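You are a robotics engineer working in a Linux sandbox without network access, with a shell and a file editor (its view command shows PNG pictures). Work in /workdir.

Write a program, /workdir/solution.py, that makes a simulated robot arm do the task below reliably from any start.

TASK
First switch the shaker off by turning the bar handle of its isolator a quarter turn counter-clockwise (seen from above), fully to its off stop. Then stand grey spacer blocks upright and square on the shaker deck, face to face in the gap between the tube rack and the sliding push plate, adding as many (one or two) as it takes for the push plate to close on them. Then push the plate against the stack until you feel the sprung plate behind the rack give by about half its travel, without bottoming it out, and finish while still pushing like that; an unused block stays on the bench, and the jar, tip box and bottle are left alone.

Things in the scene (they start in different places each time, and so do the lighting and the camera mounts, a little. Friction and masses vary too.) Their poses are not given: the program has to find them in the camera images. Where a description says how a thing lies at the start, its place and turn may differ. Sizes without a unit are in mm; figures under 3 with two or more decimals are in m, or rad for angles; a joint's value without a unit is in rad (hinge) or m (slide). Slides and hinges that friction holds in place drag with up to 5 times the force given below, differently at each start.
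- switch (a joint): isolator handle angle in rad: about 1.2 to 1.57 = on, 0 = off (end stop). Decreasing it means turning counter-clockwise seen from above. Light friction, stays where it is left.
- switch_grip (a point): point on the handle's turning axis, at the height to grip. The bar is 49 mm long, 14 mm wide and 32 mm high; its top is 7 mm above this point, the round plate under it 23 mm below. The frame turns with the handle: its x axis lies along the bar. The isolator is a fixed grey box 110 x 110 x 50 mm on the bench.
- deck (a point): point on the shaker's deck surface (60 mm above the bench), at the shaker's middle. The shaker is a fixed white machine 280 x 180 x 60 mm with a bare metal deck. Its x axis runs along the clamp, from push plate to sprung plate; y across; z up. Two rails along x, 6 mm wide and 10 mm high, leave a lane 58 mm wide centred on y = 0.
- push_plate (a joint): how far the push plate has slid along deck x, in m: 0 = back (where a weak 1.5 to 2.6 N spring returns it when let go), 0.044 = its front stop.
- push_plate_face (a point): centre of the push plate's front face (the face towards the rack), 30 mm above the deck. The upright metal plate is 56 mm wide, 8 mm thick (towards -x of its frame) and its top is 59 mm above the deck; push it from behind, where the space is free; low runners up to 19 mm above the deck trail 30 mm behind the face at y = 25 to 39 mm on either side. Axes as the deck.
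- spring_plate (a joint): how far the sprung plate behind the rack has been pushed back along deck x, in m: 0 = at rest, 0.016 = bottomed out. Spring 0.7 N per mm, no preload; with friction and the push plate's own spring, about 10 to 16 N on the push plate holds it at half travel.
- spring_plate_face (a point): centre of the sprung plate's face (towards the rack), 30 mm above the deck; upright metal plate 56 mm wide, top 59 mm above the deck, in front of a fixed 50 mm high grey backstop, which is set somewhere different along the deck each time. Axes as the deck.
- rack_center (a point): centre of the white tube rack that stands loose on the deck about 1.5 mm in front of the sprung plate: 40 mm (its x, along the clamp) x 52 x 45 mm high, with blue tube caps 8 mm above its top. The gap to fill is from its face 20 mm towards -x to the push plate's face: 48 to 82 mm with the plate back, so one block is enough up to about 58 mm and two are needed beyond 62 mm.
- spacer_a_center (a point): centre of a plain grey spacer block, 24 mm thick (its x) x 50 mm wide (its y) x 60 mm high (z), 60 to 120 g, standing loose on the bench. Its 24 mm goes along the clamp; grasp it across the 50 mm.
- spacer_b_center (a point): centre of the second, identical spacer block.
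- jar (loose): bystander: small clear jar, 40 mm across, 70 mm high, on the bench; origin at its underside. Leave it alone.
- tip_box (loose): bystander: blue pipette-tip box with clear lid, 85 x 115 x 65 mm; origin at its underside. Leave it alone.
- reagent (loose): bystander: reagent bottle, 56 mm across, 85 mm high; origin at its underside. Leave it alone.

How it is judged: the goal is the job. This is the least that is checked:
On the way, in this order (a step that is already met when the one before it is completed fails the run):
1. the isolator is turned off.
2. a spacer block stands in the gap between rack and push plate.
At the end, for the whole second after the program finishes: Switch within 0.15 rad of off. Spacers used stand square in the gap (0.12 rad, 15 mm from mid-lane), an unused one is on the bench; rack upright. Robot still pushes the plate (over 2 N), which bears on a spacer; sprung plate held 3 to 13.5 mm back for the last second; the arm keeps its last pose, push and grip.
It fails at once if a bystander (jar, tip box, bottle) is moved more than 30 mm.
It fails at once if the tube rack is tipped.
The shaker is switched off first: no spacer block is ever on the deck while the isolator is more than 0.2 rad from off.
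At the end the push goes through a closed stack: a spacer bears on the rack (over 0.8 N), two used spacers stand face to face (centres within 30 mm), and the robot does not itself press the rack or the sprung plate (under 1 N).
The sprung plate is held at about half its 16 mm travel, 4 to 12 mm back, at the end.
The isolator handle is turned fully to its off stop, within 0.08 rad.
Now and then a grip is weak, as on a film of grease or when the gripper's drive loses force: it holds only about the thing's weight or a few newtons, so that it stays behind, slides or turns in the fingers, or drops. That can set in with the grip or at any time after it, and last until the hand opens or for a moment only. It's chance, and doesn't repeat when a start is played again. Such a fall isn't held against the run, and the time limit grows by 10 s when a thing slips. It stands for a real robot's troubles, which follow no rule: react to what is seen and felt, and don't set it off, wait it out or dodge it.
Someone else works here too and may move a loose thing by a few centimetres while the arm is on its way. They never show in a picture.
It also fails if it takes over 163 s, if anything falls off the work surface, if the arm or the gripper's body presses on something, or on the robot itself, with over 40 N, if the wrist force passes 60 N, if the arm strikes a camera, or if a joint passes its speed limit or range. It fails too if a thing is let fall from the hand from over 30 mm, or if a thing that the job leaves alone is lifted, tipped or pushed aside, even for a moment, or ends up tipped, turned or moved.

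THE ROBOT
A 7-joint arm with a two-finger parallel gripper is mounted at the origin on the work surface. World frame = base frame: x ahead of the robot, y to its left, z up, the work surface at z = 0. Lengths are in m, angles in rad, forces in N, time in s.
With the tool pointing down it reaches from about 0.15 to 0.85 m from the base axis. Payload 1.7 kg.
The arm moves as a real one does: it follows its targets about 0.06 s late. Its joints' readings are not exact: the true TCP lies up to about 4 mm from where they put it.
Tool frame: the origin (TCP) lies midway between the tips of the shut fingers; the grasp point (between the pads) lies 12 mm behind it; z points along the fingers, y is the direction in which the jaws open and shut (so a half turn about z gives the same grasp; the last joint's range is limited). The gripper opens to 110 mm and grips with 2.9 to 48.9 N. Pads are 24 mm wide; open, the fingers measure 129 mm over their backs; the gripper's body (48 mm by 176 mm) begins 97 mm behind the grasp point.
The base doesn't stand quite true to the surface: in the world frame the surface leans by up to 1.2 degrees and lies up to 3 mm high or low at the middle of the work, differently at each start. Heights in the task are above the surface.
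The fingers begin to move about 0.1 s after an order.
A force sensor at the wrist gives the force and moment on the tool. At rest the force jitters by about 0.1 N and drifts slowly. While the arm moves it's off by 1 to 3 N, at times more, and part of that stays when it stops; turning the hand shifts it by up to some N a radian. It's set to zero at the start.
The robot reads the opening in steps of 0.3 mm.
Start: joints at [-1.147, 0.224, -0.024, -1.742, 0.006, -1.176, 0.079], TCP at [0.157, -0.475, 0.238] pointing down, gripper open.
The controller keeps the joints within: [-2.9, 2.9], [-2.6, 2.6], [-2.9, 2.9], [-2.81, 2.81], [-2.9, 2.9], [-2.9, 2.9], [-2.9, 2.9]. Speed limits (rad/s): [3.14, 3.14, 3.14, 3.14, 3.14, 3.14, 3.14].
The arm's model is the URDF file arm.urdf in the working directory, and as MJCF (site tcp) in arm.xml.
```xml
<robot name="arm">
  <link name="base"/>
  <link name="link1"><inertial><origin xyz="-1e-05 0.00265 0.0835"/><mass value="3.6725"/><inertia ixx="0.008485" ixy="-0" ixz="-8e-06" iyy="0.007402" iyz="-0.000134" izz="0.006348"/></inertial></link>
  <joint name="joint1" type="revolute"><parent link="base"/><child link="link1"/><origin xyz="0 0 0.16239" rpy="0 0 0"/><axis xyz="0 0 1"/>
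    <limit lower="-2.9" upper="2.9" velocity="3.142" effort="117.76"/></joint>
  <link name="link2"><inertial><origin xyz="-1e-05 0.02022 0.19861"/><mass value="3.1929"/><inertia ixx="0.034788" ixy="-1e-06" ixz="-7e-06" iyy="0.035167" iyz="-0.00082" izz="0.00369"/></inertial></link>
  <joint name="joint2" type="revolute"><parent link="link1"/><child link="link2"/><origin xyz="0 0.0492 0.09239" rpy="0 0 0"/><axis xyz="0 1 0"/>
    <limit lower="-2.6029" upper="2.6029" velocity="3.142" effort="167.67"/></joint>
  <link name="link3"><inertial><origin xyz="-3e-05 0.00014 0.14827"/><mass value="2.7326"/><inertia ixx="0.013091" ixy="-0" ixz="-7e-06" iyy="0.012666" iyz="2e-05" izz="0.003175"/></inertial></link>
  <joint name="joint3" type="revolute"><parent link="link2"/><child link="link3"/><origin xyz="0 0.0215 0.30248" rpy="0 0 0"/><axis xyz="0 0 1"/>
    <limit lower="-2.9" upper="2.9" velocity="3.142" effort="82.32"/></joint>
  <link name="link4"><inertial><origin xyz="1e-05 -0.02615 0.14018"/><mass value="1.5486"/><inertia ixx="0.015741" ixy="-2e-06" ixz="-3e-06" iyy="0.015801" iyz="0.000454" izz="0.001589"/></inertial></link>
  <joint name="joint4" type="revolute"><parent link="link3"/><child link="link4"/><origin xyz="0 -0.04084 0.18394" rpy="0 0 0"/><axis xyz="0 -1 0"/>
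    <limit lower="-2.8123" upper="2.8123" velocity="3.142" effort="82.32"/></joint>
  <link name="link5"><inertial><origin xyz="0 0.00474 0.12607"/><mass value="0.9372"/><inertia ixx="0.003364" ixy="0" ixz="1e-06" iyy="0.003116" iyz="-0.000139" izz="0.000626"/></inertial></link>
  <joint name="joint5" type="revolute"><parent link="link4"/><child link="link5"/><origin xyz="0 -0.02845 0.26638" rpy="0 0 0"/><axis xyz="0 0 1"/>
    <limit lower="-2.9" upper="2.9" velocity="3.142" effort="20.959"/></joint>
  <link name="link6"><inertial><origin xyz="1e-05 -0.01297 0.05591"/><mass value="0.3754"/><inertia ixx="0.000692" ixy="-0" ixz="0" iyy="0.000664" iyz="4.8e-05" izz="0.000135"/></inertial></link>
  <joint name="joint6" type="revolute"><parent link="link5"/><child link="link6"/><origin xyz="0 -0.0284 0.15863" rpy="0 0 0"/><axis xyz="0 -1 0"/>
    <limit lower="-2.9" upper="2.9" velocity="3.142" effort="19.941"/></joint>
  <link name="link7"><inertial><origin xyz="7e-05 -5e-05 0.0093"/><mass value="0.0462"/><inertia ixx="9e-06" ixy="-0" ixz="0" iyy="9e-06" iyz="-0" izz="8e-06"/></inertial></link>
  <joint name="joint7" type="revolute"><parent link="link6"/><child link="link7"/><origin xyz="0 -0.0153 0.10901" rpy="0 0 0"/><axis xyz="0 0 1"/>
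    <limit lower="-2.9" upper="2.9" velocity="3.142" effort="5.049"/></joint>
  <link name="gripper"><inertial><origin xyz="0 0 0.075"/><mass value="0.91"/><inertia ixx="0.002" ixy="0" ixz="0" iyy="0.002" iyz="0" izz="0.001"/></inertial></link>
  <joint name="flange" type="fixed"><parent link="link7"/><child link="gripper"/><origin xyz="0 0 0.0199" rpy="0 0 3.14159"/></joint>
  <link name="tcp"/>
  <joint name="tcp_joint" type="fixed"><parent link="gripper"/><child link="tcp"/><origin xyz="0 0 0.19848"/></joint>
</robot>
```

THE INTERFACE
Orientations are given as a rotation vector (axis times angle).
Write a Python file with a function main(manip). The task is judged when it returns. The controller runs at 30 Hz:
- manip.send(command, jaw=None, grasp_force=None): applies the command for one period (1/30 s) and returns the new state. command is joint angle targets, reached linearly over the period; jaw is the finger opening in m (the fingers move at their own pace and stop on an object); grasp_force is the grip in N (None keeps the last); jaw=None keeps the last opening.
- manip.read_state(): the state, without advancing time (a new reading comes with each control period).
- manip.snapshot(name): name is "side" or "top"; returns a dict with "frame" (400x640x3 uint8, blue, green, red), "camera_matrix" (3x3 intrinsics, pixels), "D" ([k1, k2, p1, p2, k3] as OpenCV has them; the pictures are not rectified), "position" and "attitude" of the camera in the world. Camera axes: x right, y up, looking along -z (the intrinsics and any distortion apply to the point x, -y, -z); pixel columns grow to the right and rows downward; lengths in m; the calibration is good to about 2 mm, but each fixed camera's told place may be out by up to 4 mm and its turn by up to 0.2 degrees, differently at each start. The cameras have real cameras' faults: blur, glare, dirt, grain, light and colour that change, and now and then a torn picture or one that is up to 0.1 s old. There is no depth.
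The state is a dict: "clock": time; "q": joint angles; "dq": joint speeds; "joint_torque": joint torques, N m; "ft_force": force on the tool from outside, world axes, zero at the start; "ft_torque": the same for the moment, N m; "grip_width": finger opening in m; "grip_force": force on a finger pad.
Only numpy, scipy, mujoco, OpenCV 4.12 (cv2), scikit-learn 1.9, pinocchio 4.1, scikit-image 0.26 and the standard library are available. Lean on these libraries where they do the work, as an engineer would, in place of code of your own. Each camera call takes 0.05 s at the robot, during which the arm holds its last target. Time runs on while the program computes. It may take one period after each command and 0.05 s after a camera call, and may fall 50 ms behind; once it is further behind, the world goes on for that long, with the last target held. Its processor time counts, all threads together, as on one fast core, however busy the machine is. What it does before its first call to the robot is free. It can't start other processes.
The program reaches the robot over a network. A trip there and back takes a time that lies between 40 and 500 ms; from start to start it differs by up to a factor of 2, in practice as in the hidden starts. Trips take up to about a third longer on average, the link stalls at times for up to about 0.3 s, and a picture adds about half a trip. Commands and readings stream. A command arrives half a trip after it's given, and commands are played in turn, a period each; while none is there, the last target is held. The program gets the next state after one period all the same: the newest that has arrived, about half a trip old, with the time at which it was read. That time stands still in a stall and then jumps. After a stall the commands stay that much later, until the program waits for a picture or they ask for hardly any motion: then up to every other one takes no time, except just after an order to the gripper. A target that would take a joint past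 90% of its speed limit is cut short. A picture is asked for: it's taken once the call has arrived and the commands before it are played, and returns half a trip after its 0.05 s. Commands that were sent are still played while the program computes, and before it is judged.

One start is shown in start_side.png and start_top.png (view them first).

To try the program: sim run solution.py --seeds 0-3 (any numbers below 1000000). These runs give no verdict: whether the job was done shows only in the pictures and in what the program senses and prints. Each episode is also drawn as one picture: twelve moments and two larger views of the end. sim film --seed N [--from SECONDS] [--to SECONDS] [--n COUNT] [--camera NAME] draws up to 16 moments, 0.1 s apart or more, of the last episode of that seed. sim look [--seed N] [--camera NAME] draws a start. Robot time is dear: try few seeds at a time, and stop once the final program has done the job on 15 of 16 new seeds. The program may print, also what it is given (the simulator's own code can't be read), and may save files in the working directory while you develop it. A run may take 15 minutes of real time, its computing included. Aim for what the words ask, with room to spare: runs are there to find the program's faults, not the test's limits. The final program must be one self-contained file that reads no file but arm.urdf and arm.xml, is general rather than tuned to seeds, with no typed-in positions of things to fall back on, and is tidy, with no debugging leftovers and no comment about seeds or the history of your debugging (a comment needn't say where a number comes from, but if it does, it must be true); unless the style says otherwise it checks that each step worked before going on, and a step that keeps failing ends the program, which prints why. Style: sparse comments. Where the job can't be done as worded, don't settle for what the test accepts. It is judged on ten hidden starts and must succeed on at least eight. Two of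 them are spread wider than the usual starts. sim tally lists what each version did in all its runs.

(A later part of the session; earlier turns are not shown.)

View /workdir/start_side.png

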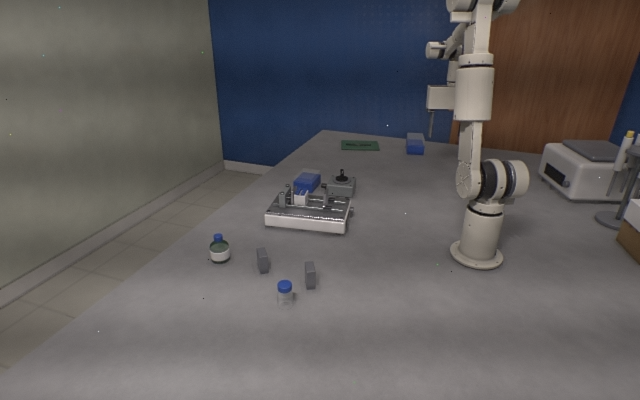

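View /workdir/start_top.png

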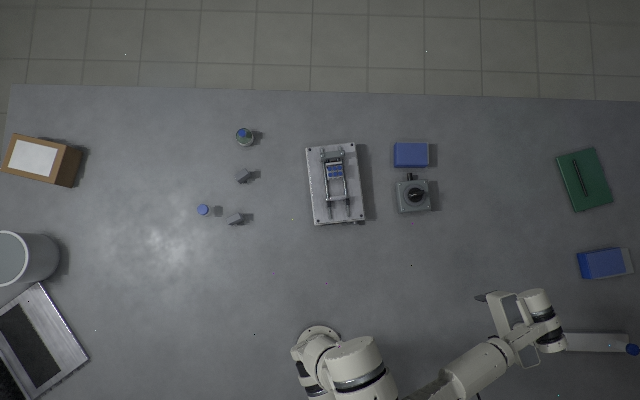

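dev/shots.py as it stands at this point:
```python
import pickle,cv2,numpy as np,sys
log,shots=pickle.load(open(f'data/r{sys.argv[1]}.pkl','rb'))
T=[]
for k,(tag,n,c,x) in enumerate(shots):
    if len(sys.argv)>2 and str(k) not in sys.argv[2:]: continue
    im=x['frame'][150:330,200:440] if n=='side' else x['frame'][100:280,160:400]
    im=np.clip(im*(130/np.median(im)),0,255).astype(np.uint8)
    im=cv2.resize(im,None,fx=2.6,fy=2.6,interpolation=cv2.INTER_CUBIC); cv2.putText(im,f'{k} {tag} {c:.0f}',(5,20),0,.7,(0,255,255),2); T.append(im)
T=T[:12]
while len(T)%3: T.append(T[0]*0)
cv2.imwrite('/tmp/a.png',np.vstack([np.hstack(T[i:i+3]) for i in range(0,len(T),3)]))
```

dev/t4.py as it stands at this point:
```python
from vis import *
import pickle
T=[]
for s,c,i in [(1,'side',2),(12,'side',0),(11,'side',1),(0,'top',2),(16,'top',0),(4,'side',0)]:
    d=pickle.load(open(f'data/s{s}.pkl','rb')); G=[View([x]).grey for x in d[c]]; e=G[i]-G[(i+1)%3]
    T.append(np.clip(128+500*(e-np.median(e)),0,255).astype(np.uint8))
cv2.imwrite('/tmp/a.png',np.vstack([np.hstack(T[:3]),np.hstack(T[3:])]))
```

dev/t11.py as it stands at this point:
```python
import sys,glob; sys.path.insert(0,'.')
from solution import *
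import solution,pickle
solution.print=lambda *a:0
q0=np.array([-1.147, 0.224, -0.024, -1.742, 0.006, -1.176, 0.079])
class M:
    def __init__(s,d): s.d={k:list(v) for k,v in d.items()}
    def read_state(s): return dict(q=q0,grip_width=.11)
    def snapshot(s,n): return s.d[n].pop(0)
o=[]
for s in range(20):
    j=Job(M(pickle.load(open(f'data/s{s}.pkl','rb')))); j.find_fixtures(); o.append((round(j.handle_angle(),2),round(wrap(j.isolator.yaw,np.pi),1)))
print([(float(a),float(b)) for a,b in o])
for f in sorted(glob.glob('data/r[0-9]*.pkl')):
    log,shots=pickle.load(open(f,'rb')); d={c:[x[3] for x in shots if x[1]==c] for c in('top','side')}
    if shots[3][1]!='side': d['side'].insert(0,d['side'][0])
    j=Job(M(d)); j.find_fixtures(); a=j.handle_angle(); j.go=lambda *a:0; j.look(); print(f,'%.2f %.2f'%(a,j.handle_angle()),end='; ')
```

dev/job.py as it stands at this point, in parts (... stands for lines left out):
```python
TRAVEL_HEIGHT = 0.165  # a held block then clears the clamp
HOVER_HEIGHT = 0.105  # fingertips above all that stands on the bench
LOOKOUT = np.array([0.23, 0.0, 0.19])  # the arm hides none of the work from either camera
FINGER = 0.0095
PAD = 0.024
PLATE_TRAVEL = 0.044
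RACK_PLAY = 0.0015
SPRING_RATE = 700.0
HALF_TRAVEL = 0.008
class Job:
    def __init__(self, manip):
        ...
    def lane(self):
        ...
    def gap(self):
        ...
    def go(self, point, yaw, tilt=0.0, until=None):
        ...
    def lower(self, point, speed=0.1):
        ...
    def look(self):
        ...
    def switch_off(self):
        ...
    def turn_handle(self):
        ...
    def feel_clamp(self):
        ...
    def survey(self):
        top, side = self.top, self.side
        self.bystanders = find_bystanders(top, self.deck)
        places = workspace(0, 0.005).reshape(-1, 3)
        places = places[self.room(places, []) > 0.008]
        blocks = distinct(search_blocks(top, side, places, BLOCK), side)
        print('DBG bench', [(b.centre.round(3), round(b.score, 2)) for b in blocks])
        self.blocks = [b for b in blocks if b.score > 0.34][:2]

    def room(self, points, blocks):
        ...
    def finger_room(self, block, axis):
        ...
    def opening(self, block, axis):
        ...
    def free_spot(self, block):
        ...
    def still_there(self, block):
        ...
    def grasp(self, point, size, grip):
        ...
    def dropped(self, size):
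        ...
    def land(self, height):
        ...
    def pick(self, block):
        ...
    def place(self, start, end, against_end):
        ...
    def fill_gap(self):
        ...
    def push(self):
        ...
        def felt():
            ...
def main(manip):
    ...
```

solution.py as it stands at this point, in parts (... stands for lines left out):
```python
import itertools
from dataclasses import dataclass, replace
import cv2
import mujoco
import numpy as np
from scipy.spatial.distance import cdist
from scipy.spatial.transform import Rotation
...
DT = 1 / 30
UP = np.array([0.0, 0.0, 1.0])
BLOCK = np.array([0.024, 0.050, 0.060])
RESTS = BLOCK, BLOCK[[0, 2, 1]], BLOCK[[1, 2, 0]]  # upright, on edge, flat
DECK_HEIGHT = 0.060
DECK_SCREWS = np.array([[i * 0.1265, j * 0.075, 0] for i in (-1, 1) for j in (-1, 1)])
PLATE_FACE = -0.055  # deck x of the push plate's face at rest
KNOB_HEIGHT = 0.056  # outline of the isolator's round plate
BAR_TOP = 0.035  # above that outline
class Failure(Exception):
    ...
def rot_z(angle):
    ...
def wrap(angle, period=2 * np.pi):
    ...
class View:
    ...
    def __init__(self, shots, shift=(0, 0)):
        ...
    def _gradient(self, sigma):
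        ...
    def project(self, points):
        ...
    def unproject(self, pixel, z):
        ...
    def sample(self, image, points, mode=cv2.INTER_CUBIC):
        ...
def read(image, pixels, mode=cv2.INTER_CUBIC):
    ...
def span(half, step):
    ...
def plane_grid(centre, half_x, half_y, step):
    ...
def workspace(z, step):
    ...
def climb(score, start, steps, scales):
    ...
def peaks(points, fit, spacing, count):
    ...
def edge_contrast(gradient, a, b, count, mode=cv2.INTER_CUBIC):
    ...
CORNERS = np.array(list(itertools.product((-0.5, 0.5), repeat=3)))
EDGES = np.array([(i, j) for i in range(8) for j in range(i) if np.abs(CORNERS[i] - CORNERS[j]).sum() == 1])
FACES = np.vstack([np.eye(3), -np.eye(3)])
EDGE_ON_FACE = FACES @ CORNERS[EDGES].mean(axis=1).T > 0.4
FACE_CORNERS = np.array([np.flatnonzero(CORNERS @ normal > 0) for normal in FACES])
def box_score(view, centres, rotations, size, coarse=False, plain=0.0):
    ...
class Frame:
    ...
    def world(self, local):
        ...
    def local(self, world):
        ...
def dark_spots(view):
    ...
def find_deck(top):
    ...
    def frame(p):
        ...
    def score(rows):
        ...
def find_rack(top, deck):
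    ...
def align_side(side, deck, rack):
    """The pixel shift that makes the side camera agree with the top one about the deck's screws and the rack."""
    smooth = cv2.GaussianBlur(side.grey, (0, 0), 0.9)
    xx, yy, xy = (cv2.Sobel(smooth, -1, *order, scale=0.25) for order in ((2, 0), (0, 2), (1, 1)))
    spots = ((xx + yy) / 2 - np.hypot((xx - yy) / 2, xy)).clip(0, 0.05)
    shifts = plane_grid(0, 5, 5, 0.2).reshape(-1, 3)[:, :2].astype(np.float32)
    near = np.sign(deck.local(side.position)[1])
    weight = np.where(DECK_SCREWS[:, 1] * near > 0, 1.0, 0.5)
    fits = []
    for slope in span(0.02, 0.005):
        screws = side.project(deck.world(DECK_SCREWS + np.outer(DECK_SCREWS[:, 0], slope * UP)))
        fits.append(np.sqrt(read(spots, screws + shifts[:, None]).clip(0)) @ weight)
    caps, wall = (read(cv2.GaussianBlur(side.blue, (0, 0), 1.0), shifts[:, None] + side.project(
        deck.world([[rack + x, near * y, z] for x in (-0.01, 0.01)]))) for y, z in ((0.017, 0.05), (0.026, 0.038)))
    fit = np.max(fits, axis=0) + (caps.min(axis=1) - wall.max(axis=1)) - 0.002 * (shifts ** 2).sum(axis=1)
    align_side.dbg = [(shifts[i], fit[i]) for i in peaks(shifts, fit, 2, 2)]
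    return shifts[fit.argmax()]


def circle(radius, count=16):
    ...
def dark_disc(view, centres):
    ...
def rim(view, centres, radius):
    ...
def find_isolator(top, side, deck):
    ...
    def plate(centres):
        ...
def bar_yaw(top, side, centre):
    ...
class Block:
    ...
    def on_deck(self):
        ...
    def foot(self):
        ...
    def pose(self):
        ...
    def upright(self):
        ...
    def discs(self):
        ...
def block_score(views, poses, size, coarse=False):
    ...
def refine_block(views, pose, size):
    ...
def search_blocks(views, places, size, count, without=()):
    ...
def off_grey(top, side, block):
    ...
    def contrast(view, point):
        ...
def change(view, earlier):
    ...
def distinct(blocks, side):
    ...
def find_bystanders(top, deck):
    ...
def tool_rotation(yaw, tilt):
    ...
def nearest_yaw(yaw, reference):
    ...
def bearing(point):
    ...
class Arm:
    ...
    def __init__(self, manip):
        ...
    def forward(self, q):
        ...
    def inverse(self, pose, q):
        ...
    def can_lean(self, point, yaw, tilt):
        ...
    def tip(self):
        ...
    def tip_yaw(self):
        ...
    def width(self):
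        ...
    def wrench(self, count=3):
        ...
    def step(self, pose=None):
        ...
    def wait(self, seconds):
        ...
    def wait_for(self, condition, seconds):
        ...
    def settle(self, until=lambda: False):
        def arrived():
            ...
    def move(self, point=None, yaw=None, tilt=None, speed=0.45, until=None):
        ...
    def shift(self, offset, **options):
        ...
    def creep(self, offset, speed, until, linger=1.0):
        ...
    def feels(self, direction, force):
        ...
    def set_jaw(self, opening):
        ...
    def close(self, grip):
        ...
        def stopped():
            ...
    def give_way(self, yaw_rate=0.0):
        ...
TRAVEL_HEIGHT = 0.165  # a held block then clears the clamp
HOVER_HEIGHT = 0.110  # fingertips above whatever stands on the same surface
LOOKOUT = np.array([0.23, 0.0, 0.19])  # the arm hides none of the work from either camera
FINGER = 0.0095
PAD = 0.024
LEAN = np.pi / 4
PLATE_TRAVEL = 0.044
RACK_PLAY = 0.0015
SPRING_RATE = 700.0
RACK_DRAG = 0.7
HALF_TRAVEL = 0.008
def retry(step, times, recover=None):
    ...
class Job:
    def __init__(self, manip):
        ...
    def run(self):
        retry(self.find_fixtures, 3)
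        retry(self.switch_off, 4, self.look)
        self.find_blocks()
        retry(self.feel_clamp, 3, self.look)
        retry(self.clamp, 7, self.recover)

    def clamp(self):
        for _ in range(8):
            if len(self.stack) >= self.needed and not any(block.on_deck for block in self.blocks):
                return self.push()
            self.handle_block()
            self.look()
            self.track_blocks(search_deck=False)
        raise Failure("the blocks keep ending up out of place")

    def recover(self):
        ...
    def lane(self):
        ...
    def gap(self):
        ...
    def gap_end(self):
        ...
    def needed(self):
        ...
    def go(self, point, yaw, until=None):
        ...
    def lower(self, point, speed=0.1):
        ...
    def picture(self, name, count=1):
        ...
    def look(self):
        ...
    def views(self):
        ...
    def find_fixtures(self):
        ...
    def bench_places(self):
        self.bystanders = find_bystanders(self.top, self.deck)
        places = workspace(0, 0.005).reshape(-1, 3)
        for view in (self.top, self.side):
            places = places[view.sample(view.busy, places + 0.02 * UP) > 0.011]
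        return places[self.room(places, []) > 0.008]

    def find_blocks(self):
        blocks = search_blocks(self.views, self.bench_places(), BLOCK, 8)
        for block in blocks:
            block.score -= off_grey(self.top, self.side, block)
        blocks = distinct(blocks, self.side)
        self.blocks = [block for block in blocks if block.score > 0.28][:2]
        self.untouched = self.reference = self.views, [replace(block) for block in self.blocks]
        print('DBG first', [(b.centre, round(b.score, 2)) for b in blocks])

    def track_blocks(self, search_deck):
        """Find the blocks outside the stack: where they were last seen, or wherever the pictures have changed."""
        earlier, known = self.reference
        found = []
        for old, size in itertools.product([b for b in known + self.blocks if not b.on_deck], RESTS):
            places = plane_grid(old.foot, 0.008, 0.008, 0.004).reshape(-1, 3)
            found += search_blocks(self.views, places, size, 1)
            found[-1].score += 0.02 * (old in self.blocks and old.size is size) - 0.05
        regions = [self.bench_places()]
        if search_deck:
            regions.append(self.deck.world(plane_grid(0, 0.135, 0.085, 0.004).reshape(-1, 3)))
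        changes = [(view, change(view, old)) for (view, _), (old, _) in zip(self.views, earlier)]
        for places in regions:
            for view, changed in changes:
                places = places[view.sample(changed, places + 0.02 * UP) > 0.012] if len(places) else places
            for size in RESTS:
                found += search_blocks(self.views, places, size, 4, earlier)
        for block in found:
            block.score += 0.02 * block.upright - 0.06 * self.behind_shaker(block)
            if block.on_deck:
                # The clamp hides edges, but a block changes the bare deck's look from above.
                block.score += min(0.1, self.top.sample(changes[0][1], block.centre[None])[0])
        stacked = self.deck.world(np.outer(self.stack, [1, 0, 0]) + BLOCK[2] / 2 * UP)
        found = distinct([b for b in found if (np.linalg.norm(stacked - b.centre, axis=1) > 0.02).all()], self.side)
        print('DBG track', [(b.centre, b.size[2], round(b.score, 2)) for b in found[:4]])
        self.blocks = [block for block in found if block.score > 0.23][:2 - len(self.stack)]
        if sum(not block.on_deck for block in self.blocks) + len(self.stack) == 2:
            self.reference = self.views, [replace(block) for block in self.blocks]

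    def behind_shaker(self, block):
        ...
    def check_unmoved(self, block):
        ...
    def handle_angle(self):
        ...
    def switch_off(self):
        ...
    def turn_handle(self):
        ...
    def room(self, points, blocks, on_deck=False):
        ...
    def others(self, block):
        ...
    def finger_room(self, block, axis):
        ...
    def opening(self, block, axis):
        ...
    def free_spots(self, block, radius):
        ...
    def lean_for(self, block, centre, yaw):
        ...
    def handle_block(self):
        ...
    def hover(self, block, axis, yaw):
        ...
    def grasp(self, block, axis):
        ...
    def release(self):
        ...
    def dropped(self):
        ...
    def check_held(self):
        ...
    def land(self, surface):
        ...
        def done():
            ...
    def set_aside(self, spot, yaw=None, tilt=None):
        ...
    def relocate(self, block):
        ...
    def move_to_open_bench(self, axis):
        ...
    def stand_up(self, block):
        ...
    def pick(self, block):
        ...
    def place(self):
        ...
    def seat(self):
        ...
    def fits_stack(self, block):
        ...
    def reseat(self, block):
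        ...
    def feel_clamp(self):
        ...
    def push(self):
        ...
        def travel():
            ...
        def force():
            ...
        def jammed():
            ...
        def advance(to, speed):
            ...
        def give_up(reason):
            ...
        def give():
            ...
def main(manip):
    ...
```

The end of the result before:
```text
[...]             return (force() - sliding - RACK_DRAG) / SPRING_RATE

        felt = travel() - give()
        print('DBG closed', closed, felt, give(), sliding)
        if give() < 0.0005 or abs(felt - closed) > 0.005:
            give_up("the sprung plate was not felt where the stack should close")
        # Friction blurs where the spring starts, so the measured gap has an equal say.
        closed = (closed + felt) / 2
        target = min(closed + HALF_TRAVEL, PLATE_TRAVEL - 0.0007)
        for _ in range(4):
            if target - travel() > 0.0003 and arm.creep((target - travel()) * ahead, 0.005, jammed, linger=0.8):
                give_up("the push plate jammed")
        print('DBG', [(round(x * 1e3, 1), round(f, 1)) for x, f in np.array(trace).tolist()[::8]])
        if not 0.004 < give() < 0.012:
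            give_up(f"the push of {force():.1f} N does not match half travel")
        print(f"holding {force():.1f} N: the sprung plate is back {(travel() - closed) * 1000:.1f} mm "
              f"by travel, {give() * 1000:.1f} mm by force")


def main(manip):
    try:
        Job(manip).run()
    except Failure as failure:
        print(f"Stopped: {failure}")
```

```bash
cd /workdir; grep -A25 "^seed 30: " /tmp/o.txt | grep "first\|track" | cut -c1-420; python dev/shots.py 30 4 6 8 10 12 13
```

View /tmp/a.png

```text
    13.1 DBG first [(array([0.5603, 0.2509, 0.0252]), 0.47), (array([ 0.5068, -0.3733,  0.0343]), 0.27), (array([0.425 , 0.0873, 0.0259]), 0.23), (array([0.4759, 0.2025, 0.0284]), 0.21), (array([0.6012, 0.0978, 0.0285]), 0.17), (array([0.572 , 0.0985, 0.0295]), 0.17)]
    45.8 DBG track [(array([0.5326, 0.0943, 0.0275]), 0.06, 0.15), (array([0.5729, 0.0983, 0.0294]), 0.06, 0.14), (array([0.5526, 0.0971, 0.0286]), 0.05, 0.11), (array([0.5267, 0.1015, 0.0069]), 0.024, 0.11)]
    47.9 DBG track [(array([0.5645, 0.0586, 0.0713]), 0.024, 0.3), (array([0.6009, 0.006 , 0.0716]), 0.024, 0.16), (array([0.5052, 0.0921, 0.0269]), 0.06, 0.15), (array([0.5699, 0.0984, 0.0295]), 0.06, 0.14)]
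    57.8 DBG track [(array([ 0.5718, -0.0098,  0.0752]), 0.024, 0.3), (array([0.564 , 0.0586, 0.0714]), 0.024, 0.3), (array([0.578 , 0.0951, 0.0268]), 0.06, 0.16), (array([0.6014, 0.0045, 0.0715]), 0.024, 0.15)]
    67.1 DBG track [(array([0.5478, 0.0109, 0.0979]), 0.06, 0.41), (array([0.5691, 0.0247, 0.0912]), 0.05, 0.33), (array([0.5615, 0.0579, 0.0719]), 0.024, 0.27), (array([0.523 , 0.0923, 0.0262]), 0.06, 0.14)]
    69.5 DBG track [(array([0.5478, 0.0109, 0.0973]), 0.06, 0.4), (array([0.5691, 0.0249, 0.0913]), 0.05, 0.33), (array([0.56  , 0.0584, 0.0723]), 0.024, 0.27), (array([0.5549, 0.0948, 0.0272]), 0.06, 0.14)]
    72.0 DBG track [(array([0.5691, 0.025 , 0.0914]), 0.05, 0.33), (array([0.5609, 0.0584, 0.072 ]), 0.024, 0.27), (array([0.5422, 0.0975, 0.0286]), 0.06, 0.16), (array([0.1616, 0.2667, 0.0241]), 0.06, 0.1)]
    74.5 DBG track [(array([0.5693, 0.0251, 0.0914]), 0.05, 0.33), (array([0.5617, 0.0572, 0.0714]), 0.024, 0.28), (array([0.5066, 0.0922, 0.0266]), 0.06, 0.14), (array([0.5498, 0.098 , 0.0298]), 0.06, 0.14)]
```

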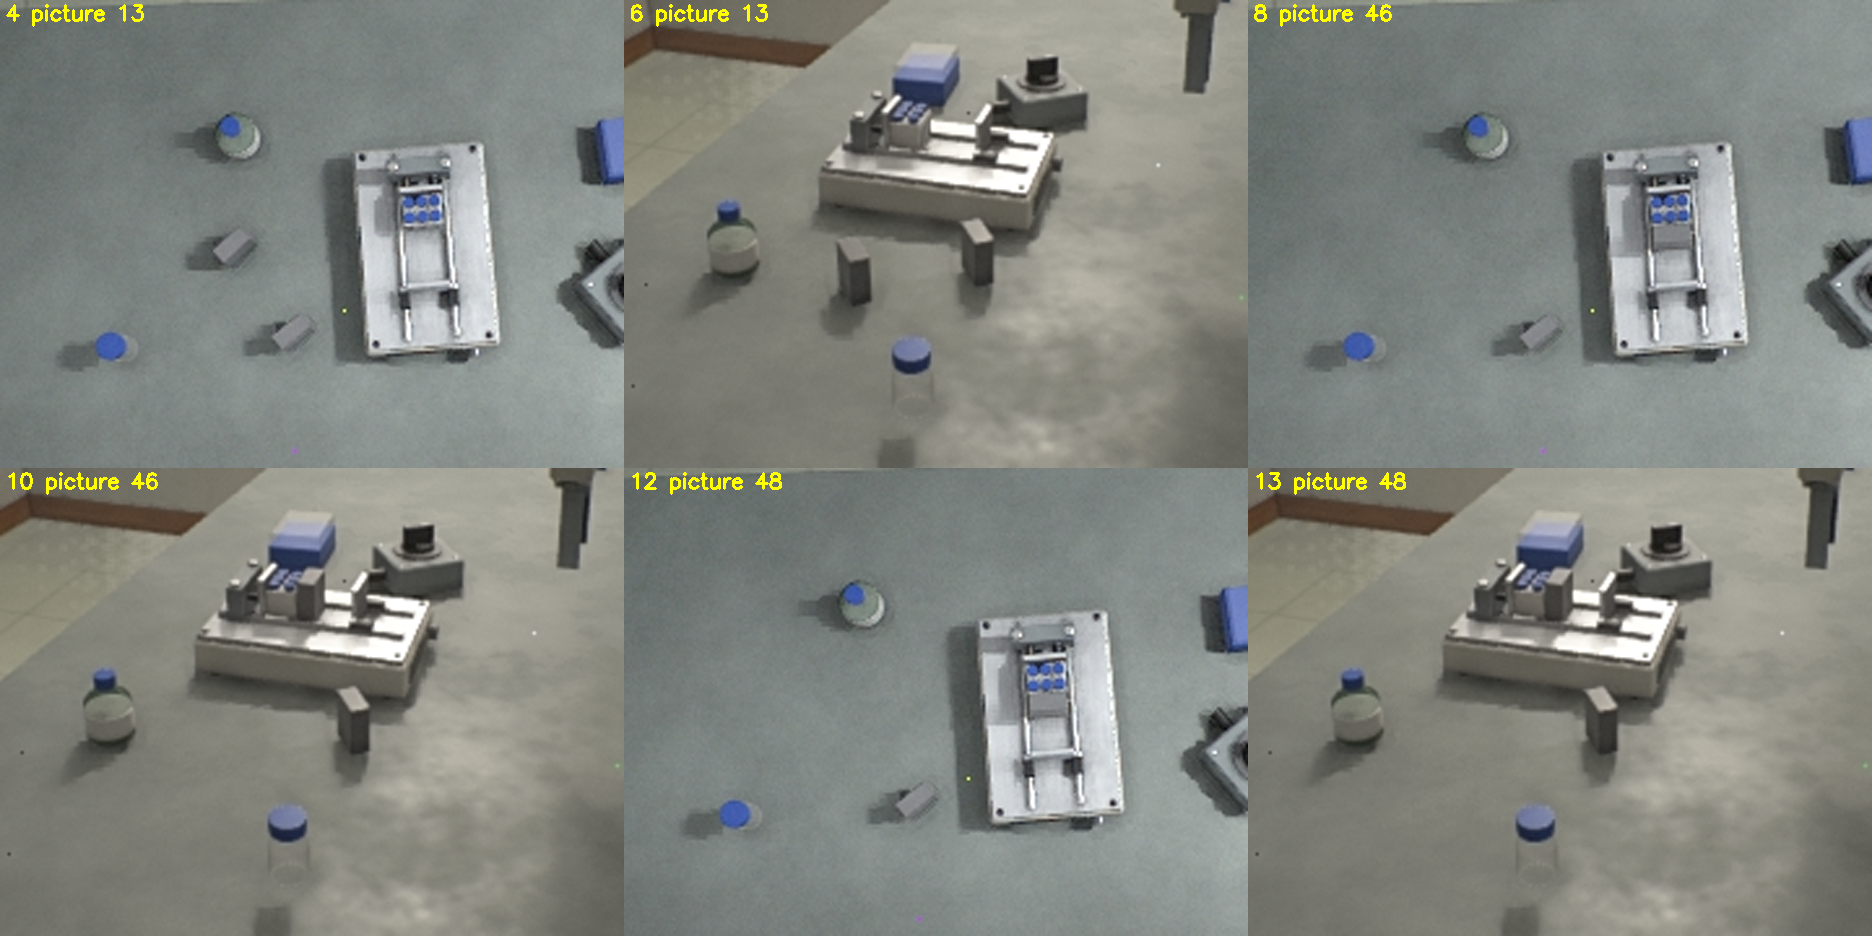

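```bash
cd /workdir; cat > dev/t13.py <<'E'
import sys,glob; sys.path.insert(0,'.')
from solution import *
import solution,pickle
np.set_printoptions(precision=3,suppress=True,legacy='1.25',linewidth=200)
solution.print=lambda *a:0
q0=np.array([-1.147, 0.224, -0.024, -1.742, 0.006, -1.176, 0.079])
class M:
    def __init__(s,d): s.d={k:list(v) for k,v in d.items()}
    def read_state(s): return dict(q=q0,grip_width=.11)
    def snapshot(s,n): return s.d[n].pop(0)
def jobs():
    for s in range(20):
        j=Job(M(pickle.load(open(f'data/s{s}.pkl','rb')))); j.find_fixtures(); yield f's{s}',j
    for f in sorted(glob.glob('data/r[0-9]*.pkl')):
        log,shots=pickle.load(open(f,'rb')); d={c:[x[3] for x in shots if x[1]==c] for c in('top','side')}
        if shots[3][1]!='side': d['side'].insert(0,d['side'][0])
        j=Job(M(d)); j.find_fixtures(); j.go=lambda *a:0; j.look(); yield f[5:-4],j
if __name__=='__main__':
  for n,j in jobs():
    P=j.bench_places()+.03*UP; yaws=np.arange(10)*np.pi/10; poses=np.c_[np.tile(P,(10,1)),np.repeat(yaws,len(P))]; fit=block_score(j.views,poses,BLOCK,True)
    pk=peaks(poses[:,:3],fit,.012,30); B=[refine_block(j.views,poses[i],BLOCK) for i in pk]
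    for b in B: b.score-=off_grey(j.top,j.side,b)
    D=distinct(B,j.side)[:3]
    print(n,len(P),[(min(k for k,b in enumerate(B) if np.linalg.norm(b.centre-d.centre)<.005),round(float(fit[pk[B.index(d)]]),2),round(float(d.score),2)) for d in D], j.bystanders[:3] .tolist() if n=='r30' else '')
E
python dev/t13.py
```

```text
s0 4014 [(0, 0.32, 0.47), (1, 0.27, 0.39), (5, 0.21, 0.24)] 
s1 3995 [(0, 0.32, 0.44), (1, 0.26, 0.38), (3, 0.24, 0.23)] 
s2 4549 [(0, 0.29, 0.47), (1, 0.27, 0.45), (29, 0.13, 0.18)] 
s3 4169 [(1, 0.41, 0.51), (0, 0.42, 0.5), (3, 0.22, 0.19)] 
s4 5952 [(1, 0.39, 0.54), (0, 0.41, 0.52), (7, 0.17, 0.25)] 
s5 3649 [(0, 0.3, 0.44), (1, 0.27, 0.42), (10, 0.17, 0.2)] 
s6 5067 [(0, 0.16, 0.46), (1, 0.27, 0.43), (15, 0.16, 0.26)] 
s7 4003 [(1, 0.21, 0.53), (0, 0.39, 0.51), (13, 0.17, 0.24)] 
s8 4705 [(1, 0.17, 0.45), (0, 0.29, 0.43), (3, 0.18, 0.21)] 
s9 4055 [(0, 0.33, 0.43), (1, 0.31, 0.41), (12, 0.19, 0.2)] 
s10 4472 [(0, 0.3, 0.47), (1, 0.26, 0.38), (6, 0.17, 0.21)] 
s11 4531 [(0, 0.17, 0.45), (1, 0.28, 0.43), (5, 0.19, 0.27)] 
s12 4448 [(1, 0.33, 0.53), (0, 0.35, 0.52), (3, 0.27, 0.29)] 
s13 3781 [(0, 0.35, 0.52), (1, 0.31, 0.38), (4, 0.2, 0.22)] 
s14 3770 [(0, 0.36, 0.47), (1, 0.29, 0.42), (13, 0.19, 0.25)] 
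s15 3656 [(1, 0.29, 0.43), (0, 0.3, 0.42), (15, 0.18, 0.23)] 
s16 4312 [(0, 0.33, 0.47), (1, 0.32, 0.44), (11, 0.19, 0.23)] 
s17 3634 [(1, 0.33, 0.5), (0, 0.41, 0.48), (6, 0.2, 0.31)] 
s18 5636 [(0, 0.29, 0.41), (1, 0.27, 0.41), (4, 0.19, 0.22)] 
s19 3767 [(0, 0.34, 0.48), (2, 0.3, 0.43), (14, 0.19, 0.28)] 
r0 4607 [(0, 0.32, 0.46), (1, 0.16, 0.38), (4, 0.22, 0.23)] 
r1 4863 [(0, 0.32, 0.43), (1, 0.26, 0.38), (17, 0.19, 0.28)] 
r10 5604 [(0, 0.3, 0.46), (1, 0.25, 0.38), (7, 0.19, 0.27)] 
r12 4691 [(13, 0.25, 0.53), (0, 0.34, 0.51), (8, 0.25, 0.32)] 
r14 3732 [(0, 0.35, 0.47), (1, 0.29, 0.43), (14, 0.18, 0.21)] 
r17 4266 [(1, 0.34, 0.51), (0, 0.37, 0.46), (13, 0.18, 0.31)] 
r2 4599 [(0, 0.3, 0.47), (2, 0.27, 0.42), (8, 0.16, 0.31)] 
r20 5227 [(0, 0.35, 0.47), (1, 0.27, 0.45), (7, 0.23, 0.24)] 
r21 3699 [(0, 0.31, 0.42), (1, 0.14, 0.39), (11, 0.18, 0.22)] 
r22 3973 [(0, 0.33, 0.46), (1, 0.26, 0.37), (4, 0.24, 0.28)] 
r23 4322 [(0, 0.17, 0.5), (1, 0.27, 0.46), (3, 0.19, 0.24)] 
r24 3642 [(0, 0.14, 0.42), (6, 0.19, 0.36), (5, 0.17, 0.23)] 
r25 4226 [(0, 0.38, 0.49), (4, 0.24, 0.41), (1, 0.26, 0.32)] 
r26 4140 [(0, 0.2, 0.5), (1, 0.35, 0.45), (6, 0.18, 0.24)] 
r27 3877 [(0, 0.35, 0.51), (1, 0.31, 0.49), (3, 0.21, 0.28)] 
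r28 4207 [(1, 0.34, 0.52), (0, 0.39, 0.51), (15, 0.19, 0.25)] 
r29 4060 [(0, 0.31, 0.43), (3, 0.2, 0.38), (23, 0.16, 0.2)] 
r3 4217 [(1, 0.4, 0.51), (0, 0.41, 0.49), (2, 0.22, 0.19)] 
r30 4305 [(0, 0.27, 0.47), (10, 0.23, 0.45), (12, 0.22, 0.28)] [[0.7265770261812738, -0.3281847743714937, 0.015], [0.7235388120410633, -0.30283755860861006, 0.015], [0.7224837329630593, -0.34230991129315524, 0.015]]
r6 4533 [(0, 0.16, 0.44), (1, 0.24, 0.4), (27, 0.15, 0.26)] 
r8 5225 [(0, 0.32, 0.45), (1, 0.27, 0.42), (13, 0.18, 0.22)] 
r9 4932 [(0, 0.23, 0.44), (1, 0.31, 0.42), (2, 0.25, 0.21)]
```

```bash
cd /workdir; python - <<'E'
s=open('solution.py').read()
def rep(a,b):
    global s
    assert a in s,a
    s=s.replace(a,b)
rep("    align_side.dbg = [(shifts[i], fit[i]) for i in peaks(shifts, fit, 2, 2)]\n","")
rep('''        return places[self.room(places, []) > 0.008]
''','''        places = places[self.room(places, []) > 0.008]
        return np.vstack([places + dz * UP for dz in (-0.004, 0.003)])  # the bench is not quite level
''')
a=s.index("    def find_blocks"); b=s.index("    def track_blocks")
s=s[:a]+'''    def standing_blocks(self):
        blocks = search_blocks(self.views, self.bench_places(), BLOCK, 24)
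        for block in blocks:
            block.score -= off_grey(self.top, self.side, block)
        print('DBG first', [(b.centre, round(b.score, 2)) for b in distinct(blocks, self.side)[:4]])
        return [block for block in distinct(blocks, self.side) if block.score > 0.3][:2]

    def find_blocks(self):
        self.blocks = self.standing_blocks()
        if len(self.blocks) < self.needed:
            raise Failure("too few spacer blocks are to be seen")
        self.untouched = self.reference = self.views, [replace(block) for block in self.blocks]

'''+s[b:]
rep("        self.find_blocks()\n","        retry(self.find_blocks, 3, self.look)\n")
rep('''        for block in found:
            block.score += 0.02 * block.upright''','''        if len(distinct([block for block in found if block.score > 0.28], self.side)) + len(self.stack) < 2:
            found += self.standing_blocks()
        for block in found:
            block.score += 0.02 * block.upright''')
rep("found += search_blocks(self.views, places, size, 4, earlier)","found += search_blocks(self.views, places, size, 6, earlier)")
rep('''            self.handle_block()
            self.look()
''','''            self.handle_block()
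            if len(self.stack) == 2:
                return self.push()
            self.look()
''')
open('solution.py','w').write(s)
E
cat > dev/t14.py <<'E'
from t13 import *
import time
for n,j in jobs():
    out=[]; solution.print=lambda *a: out.append(a); t=time.time(); j.find_blocks(); print(n,'%.1f'%(time.time()-t),[round(float(b[1]),2) for b in out[0][1]],end=' | ')
E
python dev/t14.py; sed -n '/^def tool_rotation/,/^    def turn_handle/p' solution.py
```

```text
s0 1.1 [0.47, 0.39, 0.24, 0.22] | s1 1.0 [0.44, 0.38, 0.23, 0.22] | s2 1.1 [0.47, 0.45, 0.17, 0.17] | s3 1.0 [0.51, 0.5, 0.19, 0.17] | s4 1.5 [0.54, 0.52, 0.25, 0.21] | s5 1.0 [0.44, 0.42, 0.21, 0.2] | s6 1.4 [0.46, 0.43, 0.26, 0.25] | s7 1.2 [0.52, 0.51, 0.24, 0.24] | s8 1.4 [0.45, 0.43, 0.24, 0.21] | s9 1.0 [0.43, 0.41, 0.2, 0.2] | s10 1.2 [0.47, 0.38, 0.21, 0.19] | s11 1.2 [0.47, 0.43, 0.27, 0.24] | s12 1.3 [0.53, 0.52, 0.29, 0.26] | s13 1.0 [0.52, 0.42, 0.22, 0.2] | s14 1.0 [0.47, 0.42, 0.25, 0.21] | s15 1.0 [0.43, 0.42, 0.23, 0.21] | s16 1.4 [0.47, 0.44, 0.23, 0.21] | s17 0.9 [0.5, 0.48, 0.31, 0.23] | s18 1.8 [0.41, 0.41, 0.22, 0.21] | s19 1.3 [0.48, 0.43, 0.28, 0.22] | r0 1.1 [0.46, 0.38, 0.23, 0.22] | r1 1.3 [0.43, 0.38, 0.28, 0.24] | r10 1.4 [0.46, 0.38, 0.27, 0.23] | r12 1.6 [0.53, 0.5, 0.32, 0.28] | r14 1.3 [0.47, 0.43, 0.21, 0.21] | r17 1.1 [0.51, 0.46, 0.3, 0.23] | r2 1.2 [0.47, 0.42, 0.31, 0.3] | r20 1.7 [0.47, 0.45, 0.24, 0.24] | r21 1.2 [0.42, 0.39, 0.22, 0.21] | r22 1.5 [0.46, 0.37, 0.27, 0.24] | r23 1.0 [0.5, 0.46, 0.27, 0.24] | r24 0.9 [0.42, 0.36, 0.23, 0.21] | r25 1.0 [0.49, 0.41, 0.32, 0.29] | r26 1.0 [0.5, 0.45, 0.24, 0.23] | r27 1.1 [0.51, 0.49, 0.28, 0.19] | r28 1.0 [0.52, 0.51, 0.24, 0.24] | r29 0.9 [0.47, 0.38, 0.22, 0.19] | r3 1.4 [0.51, 0.49, 0.19, 0.19] | r30 1.0 [0.47, 0.45, 0.28, 0.27] | r6 1.1 [0.44, 0.41, 0.25, 0.21] | r8 1.2 [0.45, 0.42, 0.22, 0.21] | r9 1.3 [0.44, 0.42, 0.22, 0.21] | def tool_rotation(yaw, tilt):
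    """Fingers down with the tool's x axis at `yaw`, then leant by `tilt` about the jaw axis."""
    return Rotation.from_euler("ZYX", [yaw, tilt, np.pi]).as_matrix()


def nearest_yaw(yaw, reference):
    return reference + wrap(yaw - reference, np.pi)


def bearing(point):
    return np.arctan2(point[1], point[0])


class Arm:
    """Cartesian motion. A pose is x, y, z, yaw, tilt; readings lag the commands by about half a second."""

    def __init__(self, manip):
        self.model = mujoco.MjModel.from_xml_path("arm.xml")
        self.data = mujoco.MjData(self.model)
        self.limits = self.model.jnt_range[:, 1] - 0.03
        self.manip = manip
        self.state = manip.read_state()
        self.q = np.array(self.state["q"])
        self.pose = np.r_[self.tip, self.tip_yaw, 0.0]
        self.jaw, self.grip = self.width, 20.0
        self.wrenches = [np.zeros(6)]

    def forward(self, q):
        self.data.qpos[:] = q
        mujoco.mj_kinematics(self.model, self.data)
        return self.data.site_xpos[0].copy(), self.data.site_xmat[0].reshape(3, 3).copy()

    def inverse(self, pose, q):
        R, jacobian = tool_rotation(*pose[3:]), np.zeros((6, 7))
        for _ in range(40):
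            p_now, R_now = self.forward(q)
            error = np.r_[pose[:3] - p_now, Rotation.from_matrix(R @ R_now.T).as_rotvec()]
            if np.abs(error).max() < 2e-5:
                break
            mujoco.mj_comPos(self.model, self.data)
            mujoco.mj_jacSite(self.model, self.data, jacobian[:3], jacobian[3:], 0)
            # Joint 3 stays near zero: the elbow is up and each pose has one posture.
            rows = np.vstack([jacobian, np.eye(7)[2]])
            step = np.linalg.solve(rows.T @ rows + 1e-5 * np.eye(7), rows.T @ np.r_[error, -0.05 * q[2]])
            q = q + step / max(1, np.abs(step).max() / 0.3)
        if np.abs(error).max() > 1e-3 or (np.abs(q) > self.limits).any():
            raise Failure(f"pose {np.round(pose, 3)} is out of reach")
        return q

    def can_lean(self, point, yaw, tilt):
        """Whether the hand can lean by `tilt` above `point` and go down to it without the wrist flipping."""
        over, q = np.r_[point[:2], 0.16, yaw, 0], self.q
        try:
            for pose in np.linspace(self.pose, over, 6):
                q = self.inverse(pose, q)
            for pose in np.linspace(over, np.r_[point, yaw, tilt], 6):
                q = self.inverse(pose, q)
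        except Failure:
            return False
        return abs(q[5]) > 0.3 and np.abs(q).max() < 2.7

    @property
    def tip(self):
        return self.forward(self.state["q"])[0]

    @property
    def tip_yaw(self):
        return bearing(self.forward(self.state["q"])[1][:, 0])

    @property
    def width(self):
        return self.state["grip_width"]

    def wrench(self, count=3):
        return np.mean(self.wrenches[-count:], axis=0)

    def step(self, pose=None):
        if pose is not None:
            self.q, self.pose = self.inverse(pose, self.q), np.array(pose)
        self.state = self.manip.send(self.q, jaw=self.jaw, grasp_force=self.grip)
        self.wrenches.append(np.r_[self.state["ft_force"], self.state["ft_torque"]])

    def wait(self, seconds):
        for _ in range(round(seconds / DT)):
            self.step()

    def wait_for(self, condition, seconds):
        for _ in range(round(seconds / DT)):
            if condition():
                return True
            self.step()
        return False

    def settle(self, until=lambda: False):
        def arrived():
            return np.linalg.norm(self.tip - self.pose[:3]) < 0.0015 and np.abs(self.state["dq"]).max() < 0.015

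        self.wait_for(lambda: arrived() or until(), 1.3)

    def move(self, point=None, yaw=None, tilt=None, speed=0.45, until=None):
        """A smooth straight move; stops early and returns True once `until` holds."""
        start = self.pose
        goal = np.r_[start[:3] if point is None else point,
                     start[3] if yaw is None else yaw, start[4] if tilt is None else tilt]
        path = [self.q]
        for s in np.arange(1, 7) / 6:
            path.append(self.inverse(start + s * (goal - start), path[-1]))
        travel, distance = 6 * np.abs(np.diff(path, axis=0)).max(), np.linalg.norm((goal - start)[:3])
        seconds = max(1.5 * distance / speed, 0.75 * travel, 2 * np.sqrt(distance), 0.8 * np.sqrt(travel))
        count = int(seconds / DT) + 1
        for t in np.arange(1, count + 1) / count:
            self.step(start + t * t * (3 - 2 * t) * (goal - start))
            if until and until():
                return True
        return False

    def shift(self, offset, **options):
        return self.move(self.pose[:3] + offset, **options)

    def creep(self, offset, speed, until, linger=1.0):
        """Steady motion that never gets far ahead of the readings; returns True once `until` holds."""
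        start, length = self.pose, np.linalg.norm(offset)
        direction, done, idle = offset / length, 0.0, 0
        while idle * DT < linger:
            lead = (self.pose[:3] - self.tip) @ direction
            if done < length and lead < 0.75 * speed + 0.008:
                done, idle = min(length, done + speed * DT), 0
            else:
                idle += 1
            self.step(start + np.r_[done * direction, 0, 0])
            if until():
                return True
        return False

    def feels(self, direction, force):
        """A test for the wrist force along `direction` having risen by `force` from now."""
        zero = self.wrench(5)[:3]
        return lambda: (self.wrench()[:3] - zero) @ direction > force

    def set_jaw(self, opening):
        self.jaw = opening
        self.wait_for(lambda: abs(self.width - opening) < 0.003, 2.0)

    def close(self, grip):
        """Close until the fingers have stopped on something or are shut; returns the opening."""
        self.jaw, self.grip = 0.0, grip
        opening, widths = self.width, []

        def stopped():
            widths.append((self.state["clock"], self.width))
            earlier = [width for clock, width in widths if clock < self.state["clock"] - 0.12]
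            return earlier and abs(earlier[-1] - self.width) < 0.0004 and self.width < opening - 0.002

        self.wait_for(stopped, 2.0)
        return self.width

    def give_way(self, yaw_rate=0.0):
        """One period of letting the horizontal target drift to where a held fixture keeps the hand."""
        self.step(self.pose + np.r_[0.15 * (self.tip - self.pose[:3])[:2], 0, yaw_rate * DT, 0])


# ---------------------------------------------------------------- the job

TRAVEL_HEIGHT = 0.165  # a held block then clears the clamp
HOVER_HEIGHT = 0.110  # fingertips above whatever stands on the same surface
LOOKOUT = np.array([0.23, 0.0, 0.19])  # the arm hides none of the work from either camera
FINGER = 0.0095
PAD = 0.024
LEAN = np.pi / 4
PLATE_TRAVEL = 0.044
RACK_PLAY = 0.0015
SPRING_RATE = 700.0
RACK_DRAG = 0.7
HALF_TRAVEL = 0.008


def retry(step, times, recover=None):
    for attempt in range(times):
        try:
            if attempt and recover:
                recover()
            return step()
        except Failure as failure:
            if attempt == times - 1:
                raise
            print(f"Trying again: {failure}")


class Job:
    def __init__(self, manip):
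        self.manip, self.arm = manip, Arm(manip)
        self.top = self.side = self.deck = self.isolator = self.rack = None
        self.offset = np.zeros(3)  # from where the cameras see a thing to where the arm finds it
        self.blocks, self.bystanders = [], np.zeros((0, 3))
        self.untouched = self.reference = None  # pictures and bench blocks: at first, and when last in order
        self.stack = []  # deck x of the blocks standing in the gap
        self.held = self.doubted = None

    def run(self):
        retry(self.find_fixtures, 3)
        retry(self.switch_off, 4, self.look)
        retry(self.find_blocks, 3, self.look)
        retry(self.feel_clamp, 3, self.look)
        retry(self.clamp, 7, self.recover)

    def clamp(self):
        for _ in range(8):
            if len(self.stack) >= self.needed and not any(block.on_deck for block in self.blocks):
                return self.push()
            self.handle_block()
            if len(self.stack) == 2:
                return self.push()
            self.look()
            self.track_blocks(search_deck=False)
        raise Failure("the blocks keep ending up out of place")

    def recover(self):
        if self.held and not self.arm.wait_for(self.dropped, 0.7):
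            self.set_aside(self.free_spots(self.held, 0.08)[0])
        self.held = None
        self.look()
        self.track_blocks(search_deck=True)

    @property
    def lane(self):
        return Frame(self.deck.origin + self.offset, self.deck.yaw)

    @property
    def gap(self):
        return self.rack - 0.020 - PLATE_FACE

    @property
    def gap_end(self):
        return min([self.rack - 0.020] + [x - BLOCK[0] / 2 for x in self.stack])

    @property
    def needed(self):
        return 1 if self.gap < 0.0595 else 2

    def go(self, point, yaw, until=None):
        """Rise, then travel upright to above `point`."""
        arm = self.arm
        if arm.pose[2] < TRAVEL_HEIGHT - 0.005 and arm.move(np.r_[arm.pose[:2], TRAVEL_HEIGHT], until=until):
            return True
        if abs(arm.pose[4]) > 0.01 and arm.move(tilt=0.0, until=until):
            return True
        return arm.move(np.r_[point[:2], max(point[2], TRAVEL_HEIGHT)], yaw, until=until)

    def lower(self, point, speed=0.1):
        """Go down to `point`, ending clear of the surface: a finger that opens or shuts on it would jam."""
        arm = self.arm
        blocked, touching = arm.feels(UP, 10), arm.feels(UP, 3.5)
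        if not arm.move(point, speed=speed, until=blocked):
            arm.settle(blocked)
        if blocked() and arm.tip[2] > point[2] + 0.006:
            arm.move(arm.tip + 0.03 * UP)
            raise Failure("the fingers met something on the way down")
        if touching():
            print('DBG touched', arm.tip[2] - point[2])
            arm.move(np.r_[point[:2], arm.tip[2] + 0.004])

    # ------------------------------------------------------------ looking

    def picture(self, name, count=1):
        shift = self.side.shift if name == "side" and self.side else (0, 0)
        return View([self.manip.snapshot(name) for _ in range(count)], shift)

    def look(self):
        self.go(LOOKOUT, 0.0)
        self.top, self.side = self.picture("top", 2), self.picture("side")

    @property
    def views(self):
        return [(self.top, 0.4), (self.side, 0.6)]

    def find_fixtures(self):
        self.top, self.side = self.picture("top", 2), self.picture("side", 2)
        self.deck = find_deck(self.top)
        self.rack, blueness = find_rack(self.top, self.deck)
        if blueness < 0.1 or not 0.043 < self.gap < 0.087:
            raise Failure("the shaker and its rack are not to be seen")
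        self.side.shift += align_side(self.side, self.deck, self.rack)
        self.isolator = find_isolator(self.top, self.side, self.deck)
        print(f"gap {self.gap * 1000:.1f} mm: {self.needed} block(s)")

    def bench_places(self):
        self.bystanders = find_bystanders(self.top, self.deck)
        places = workspace(0, 0.005).reshape(-1, 3)
        for view in (self.top, self.side):
            places = places[view.sample(view.busy, places + 0.02 * UP) > 0.011]
        places = places[self.room(places, []) > 0.008]
        return np.vstack([places + dz * UP for dz in (-0.004, 0.003)])  # the bench is not quite level

    def standing_blocks(self):
        blocks = search_blocks(self.views, self.bench_places(), BLOCK, 24)
        for block in blocks:
            block.score -= off_grey(self.top, self.side, block)
        print('DBG first', [(b.centre, round(b.score, 2)) for b in distinct(blocks, self.side)[:4]])
        return [block for block in distinct(blocks, self.side) if block.score > 0.3][:2]

    def find_blocks(self):
        self.blocks = self.standing_blocks()
        if len(self.blocks) < self.needed:
            raise Failure("too few spacer blocks are to be seen")
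        self.untouched = self.reference = self.views, [replace(block) for block in self.blocks]

    def track_blocks(self, search_deck):
        """Find the blocks outside the stack: where they were last seen, or wherever the pictures have changed."""
        earlier, known = self.reference
        found = []
        for old, size in itertools.product([b for b in known + self.blocks if not b.on_deck], RESTS):
            places = plane_grid(old.foot, 0.008, 0.008, 0.004).reshape(-1, 3)
            found += search_blocks(self.views, places, size, 1)
            found[-1].score += 0.02 * (old in self.blocks and old.size is size) - 0.05
        regions = [self.bench_places()]
        if search_deck:
            regions.append(self.deck.world(plane_grid(0, 0.135, 0.085, 0.004).reshape(-1, 3)))
        changes = [(view, change(view, old)) for (view, _), (old, _) in zip(self.views, earlier)]
        for places in regions:
            for view, changed in changes:
                places = places[view.sample(changed, places + 0.02 * UP) > 0.012] if len(places) else places
            for size in RESTS:
                found += search_blocks(self.views, places, size, 6, earlier)
        if len(distinct([block for block in found if block.score > 0.28], self.side)) + len(self.stack) < 2:
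            found += self.standing_blocks()
        for block in found:
            block.score += 0.02 * block.upright - 0.06 * self.behind_shaker(block)
            if block.on_deck:
                # The clamp hides edges, but a block changes the bare deck's look from above.
                block.score += min(0.1, self.top.sample(changes[0][1], block.centre[None])[0])
        stacked = self.deck.world(np.outer(self.stack, [1, 0, 0]) + BLOCK[2] / 2 * UP)
        found = distinct([b for b in found if (np.linalg.norm(stacked - b.centre, axis=1) > 0.02).all()], self.side)
        print('DBG track', [(b.centre, b.size[2], round(b.score, 2)) for b in found[:4]])
        self.blocks = [block for block in found if block.score > 0.23][:2 - len(self.stack)]
        if sum(not block.on_deck for block in self.blocks) + len(self.stack) == 2:
            self.reference = self.views, [replace(block) for block in self.blocks]

    def behind_shaker(self, block):
        """Whether what the side camera seems to show of a block on the bench could be something on the deck."""
        pixel = self.side.project(block.centre)
        ray = self.deck.local(np.array([self.side.unproject(pixel, z) for z in (0.05, 0.08, 0.11)]))
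        return not block.on_deck and (np.abs(ray[:, :2]) < [0.14, 0.09]).all(axis=1).any()

    def check_unmoved(self, block):
        """With the hand above the block, see in the side picture that nobody has rearranged things."""
        now = self.picture("side")
        views, steps = [(now, 1)], [0.002, 0, 0.002, 0.1]
        seen, before = climb(lambda p: block_score([(self.side, 1)], p, block.size), block.pose, steps, (1, 0.5, 0.25))
        pose, score = climb(lambda p: block_score(views, p, block.size), seen, steps, (1, 0.5, 0.25))
        places = plane_grid(block.foot, 0.06, 0.06, 0.005).reshape(-1, 3)
        rivals = [b.score for b in search_blocks(views, places, block.size, 2, [(self.side, 1)])
                  if np.linalg.norm(now.project(b.centre) - now.project(pose[:3])) > 1.5]
        new_blue = cv2.GaussianBlur(now.blue - self.side.blue.clip(0), (0, 0), 2)
        new_blue = now.sample(new_blue, places + 0.04 * UP).max()
        print('DBG still', np.linalg.norm((pose - seen)[:3]), before, score, rivals, new_blue)
        rival = max(rivals, default=0)
        doubt = np.linalg.norm((pose - seen)[:3]) > 0.0035 or score < 0.45 * before or rival > 0.34 or new_blue > 0.2
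        # The same doubt twice over means that the hand itself spoils the picture.
        repeated = self.doubted is not None and np.linalg.norm(self.doubted - block.centre) < 0.005
        if rival > max(score, 0.3) or (doubt and not repeated):
            self.doubted = block.centre.copy()
            raise Failure("something has been moved")

    # ------------------------------------------------------------ isolator

    def handle_angle(self):
        return 0.7 + wrap(self.isolator.yaw - bar_yaw(self.top, self.side, self.isolator.origin) - 0.7, np.pi)

    def switch_off(self):
        self.turn_handle()
        self.look()
        left = self.handle_angle()
        if not -0.5 < left < 0.3:
            raise Failure(f"the handle is seen {left:.2f} rad from off")
        print(f"isolator at its stop, seen {left:.2f} rad from off")

    def turn_handle(self):
```

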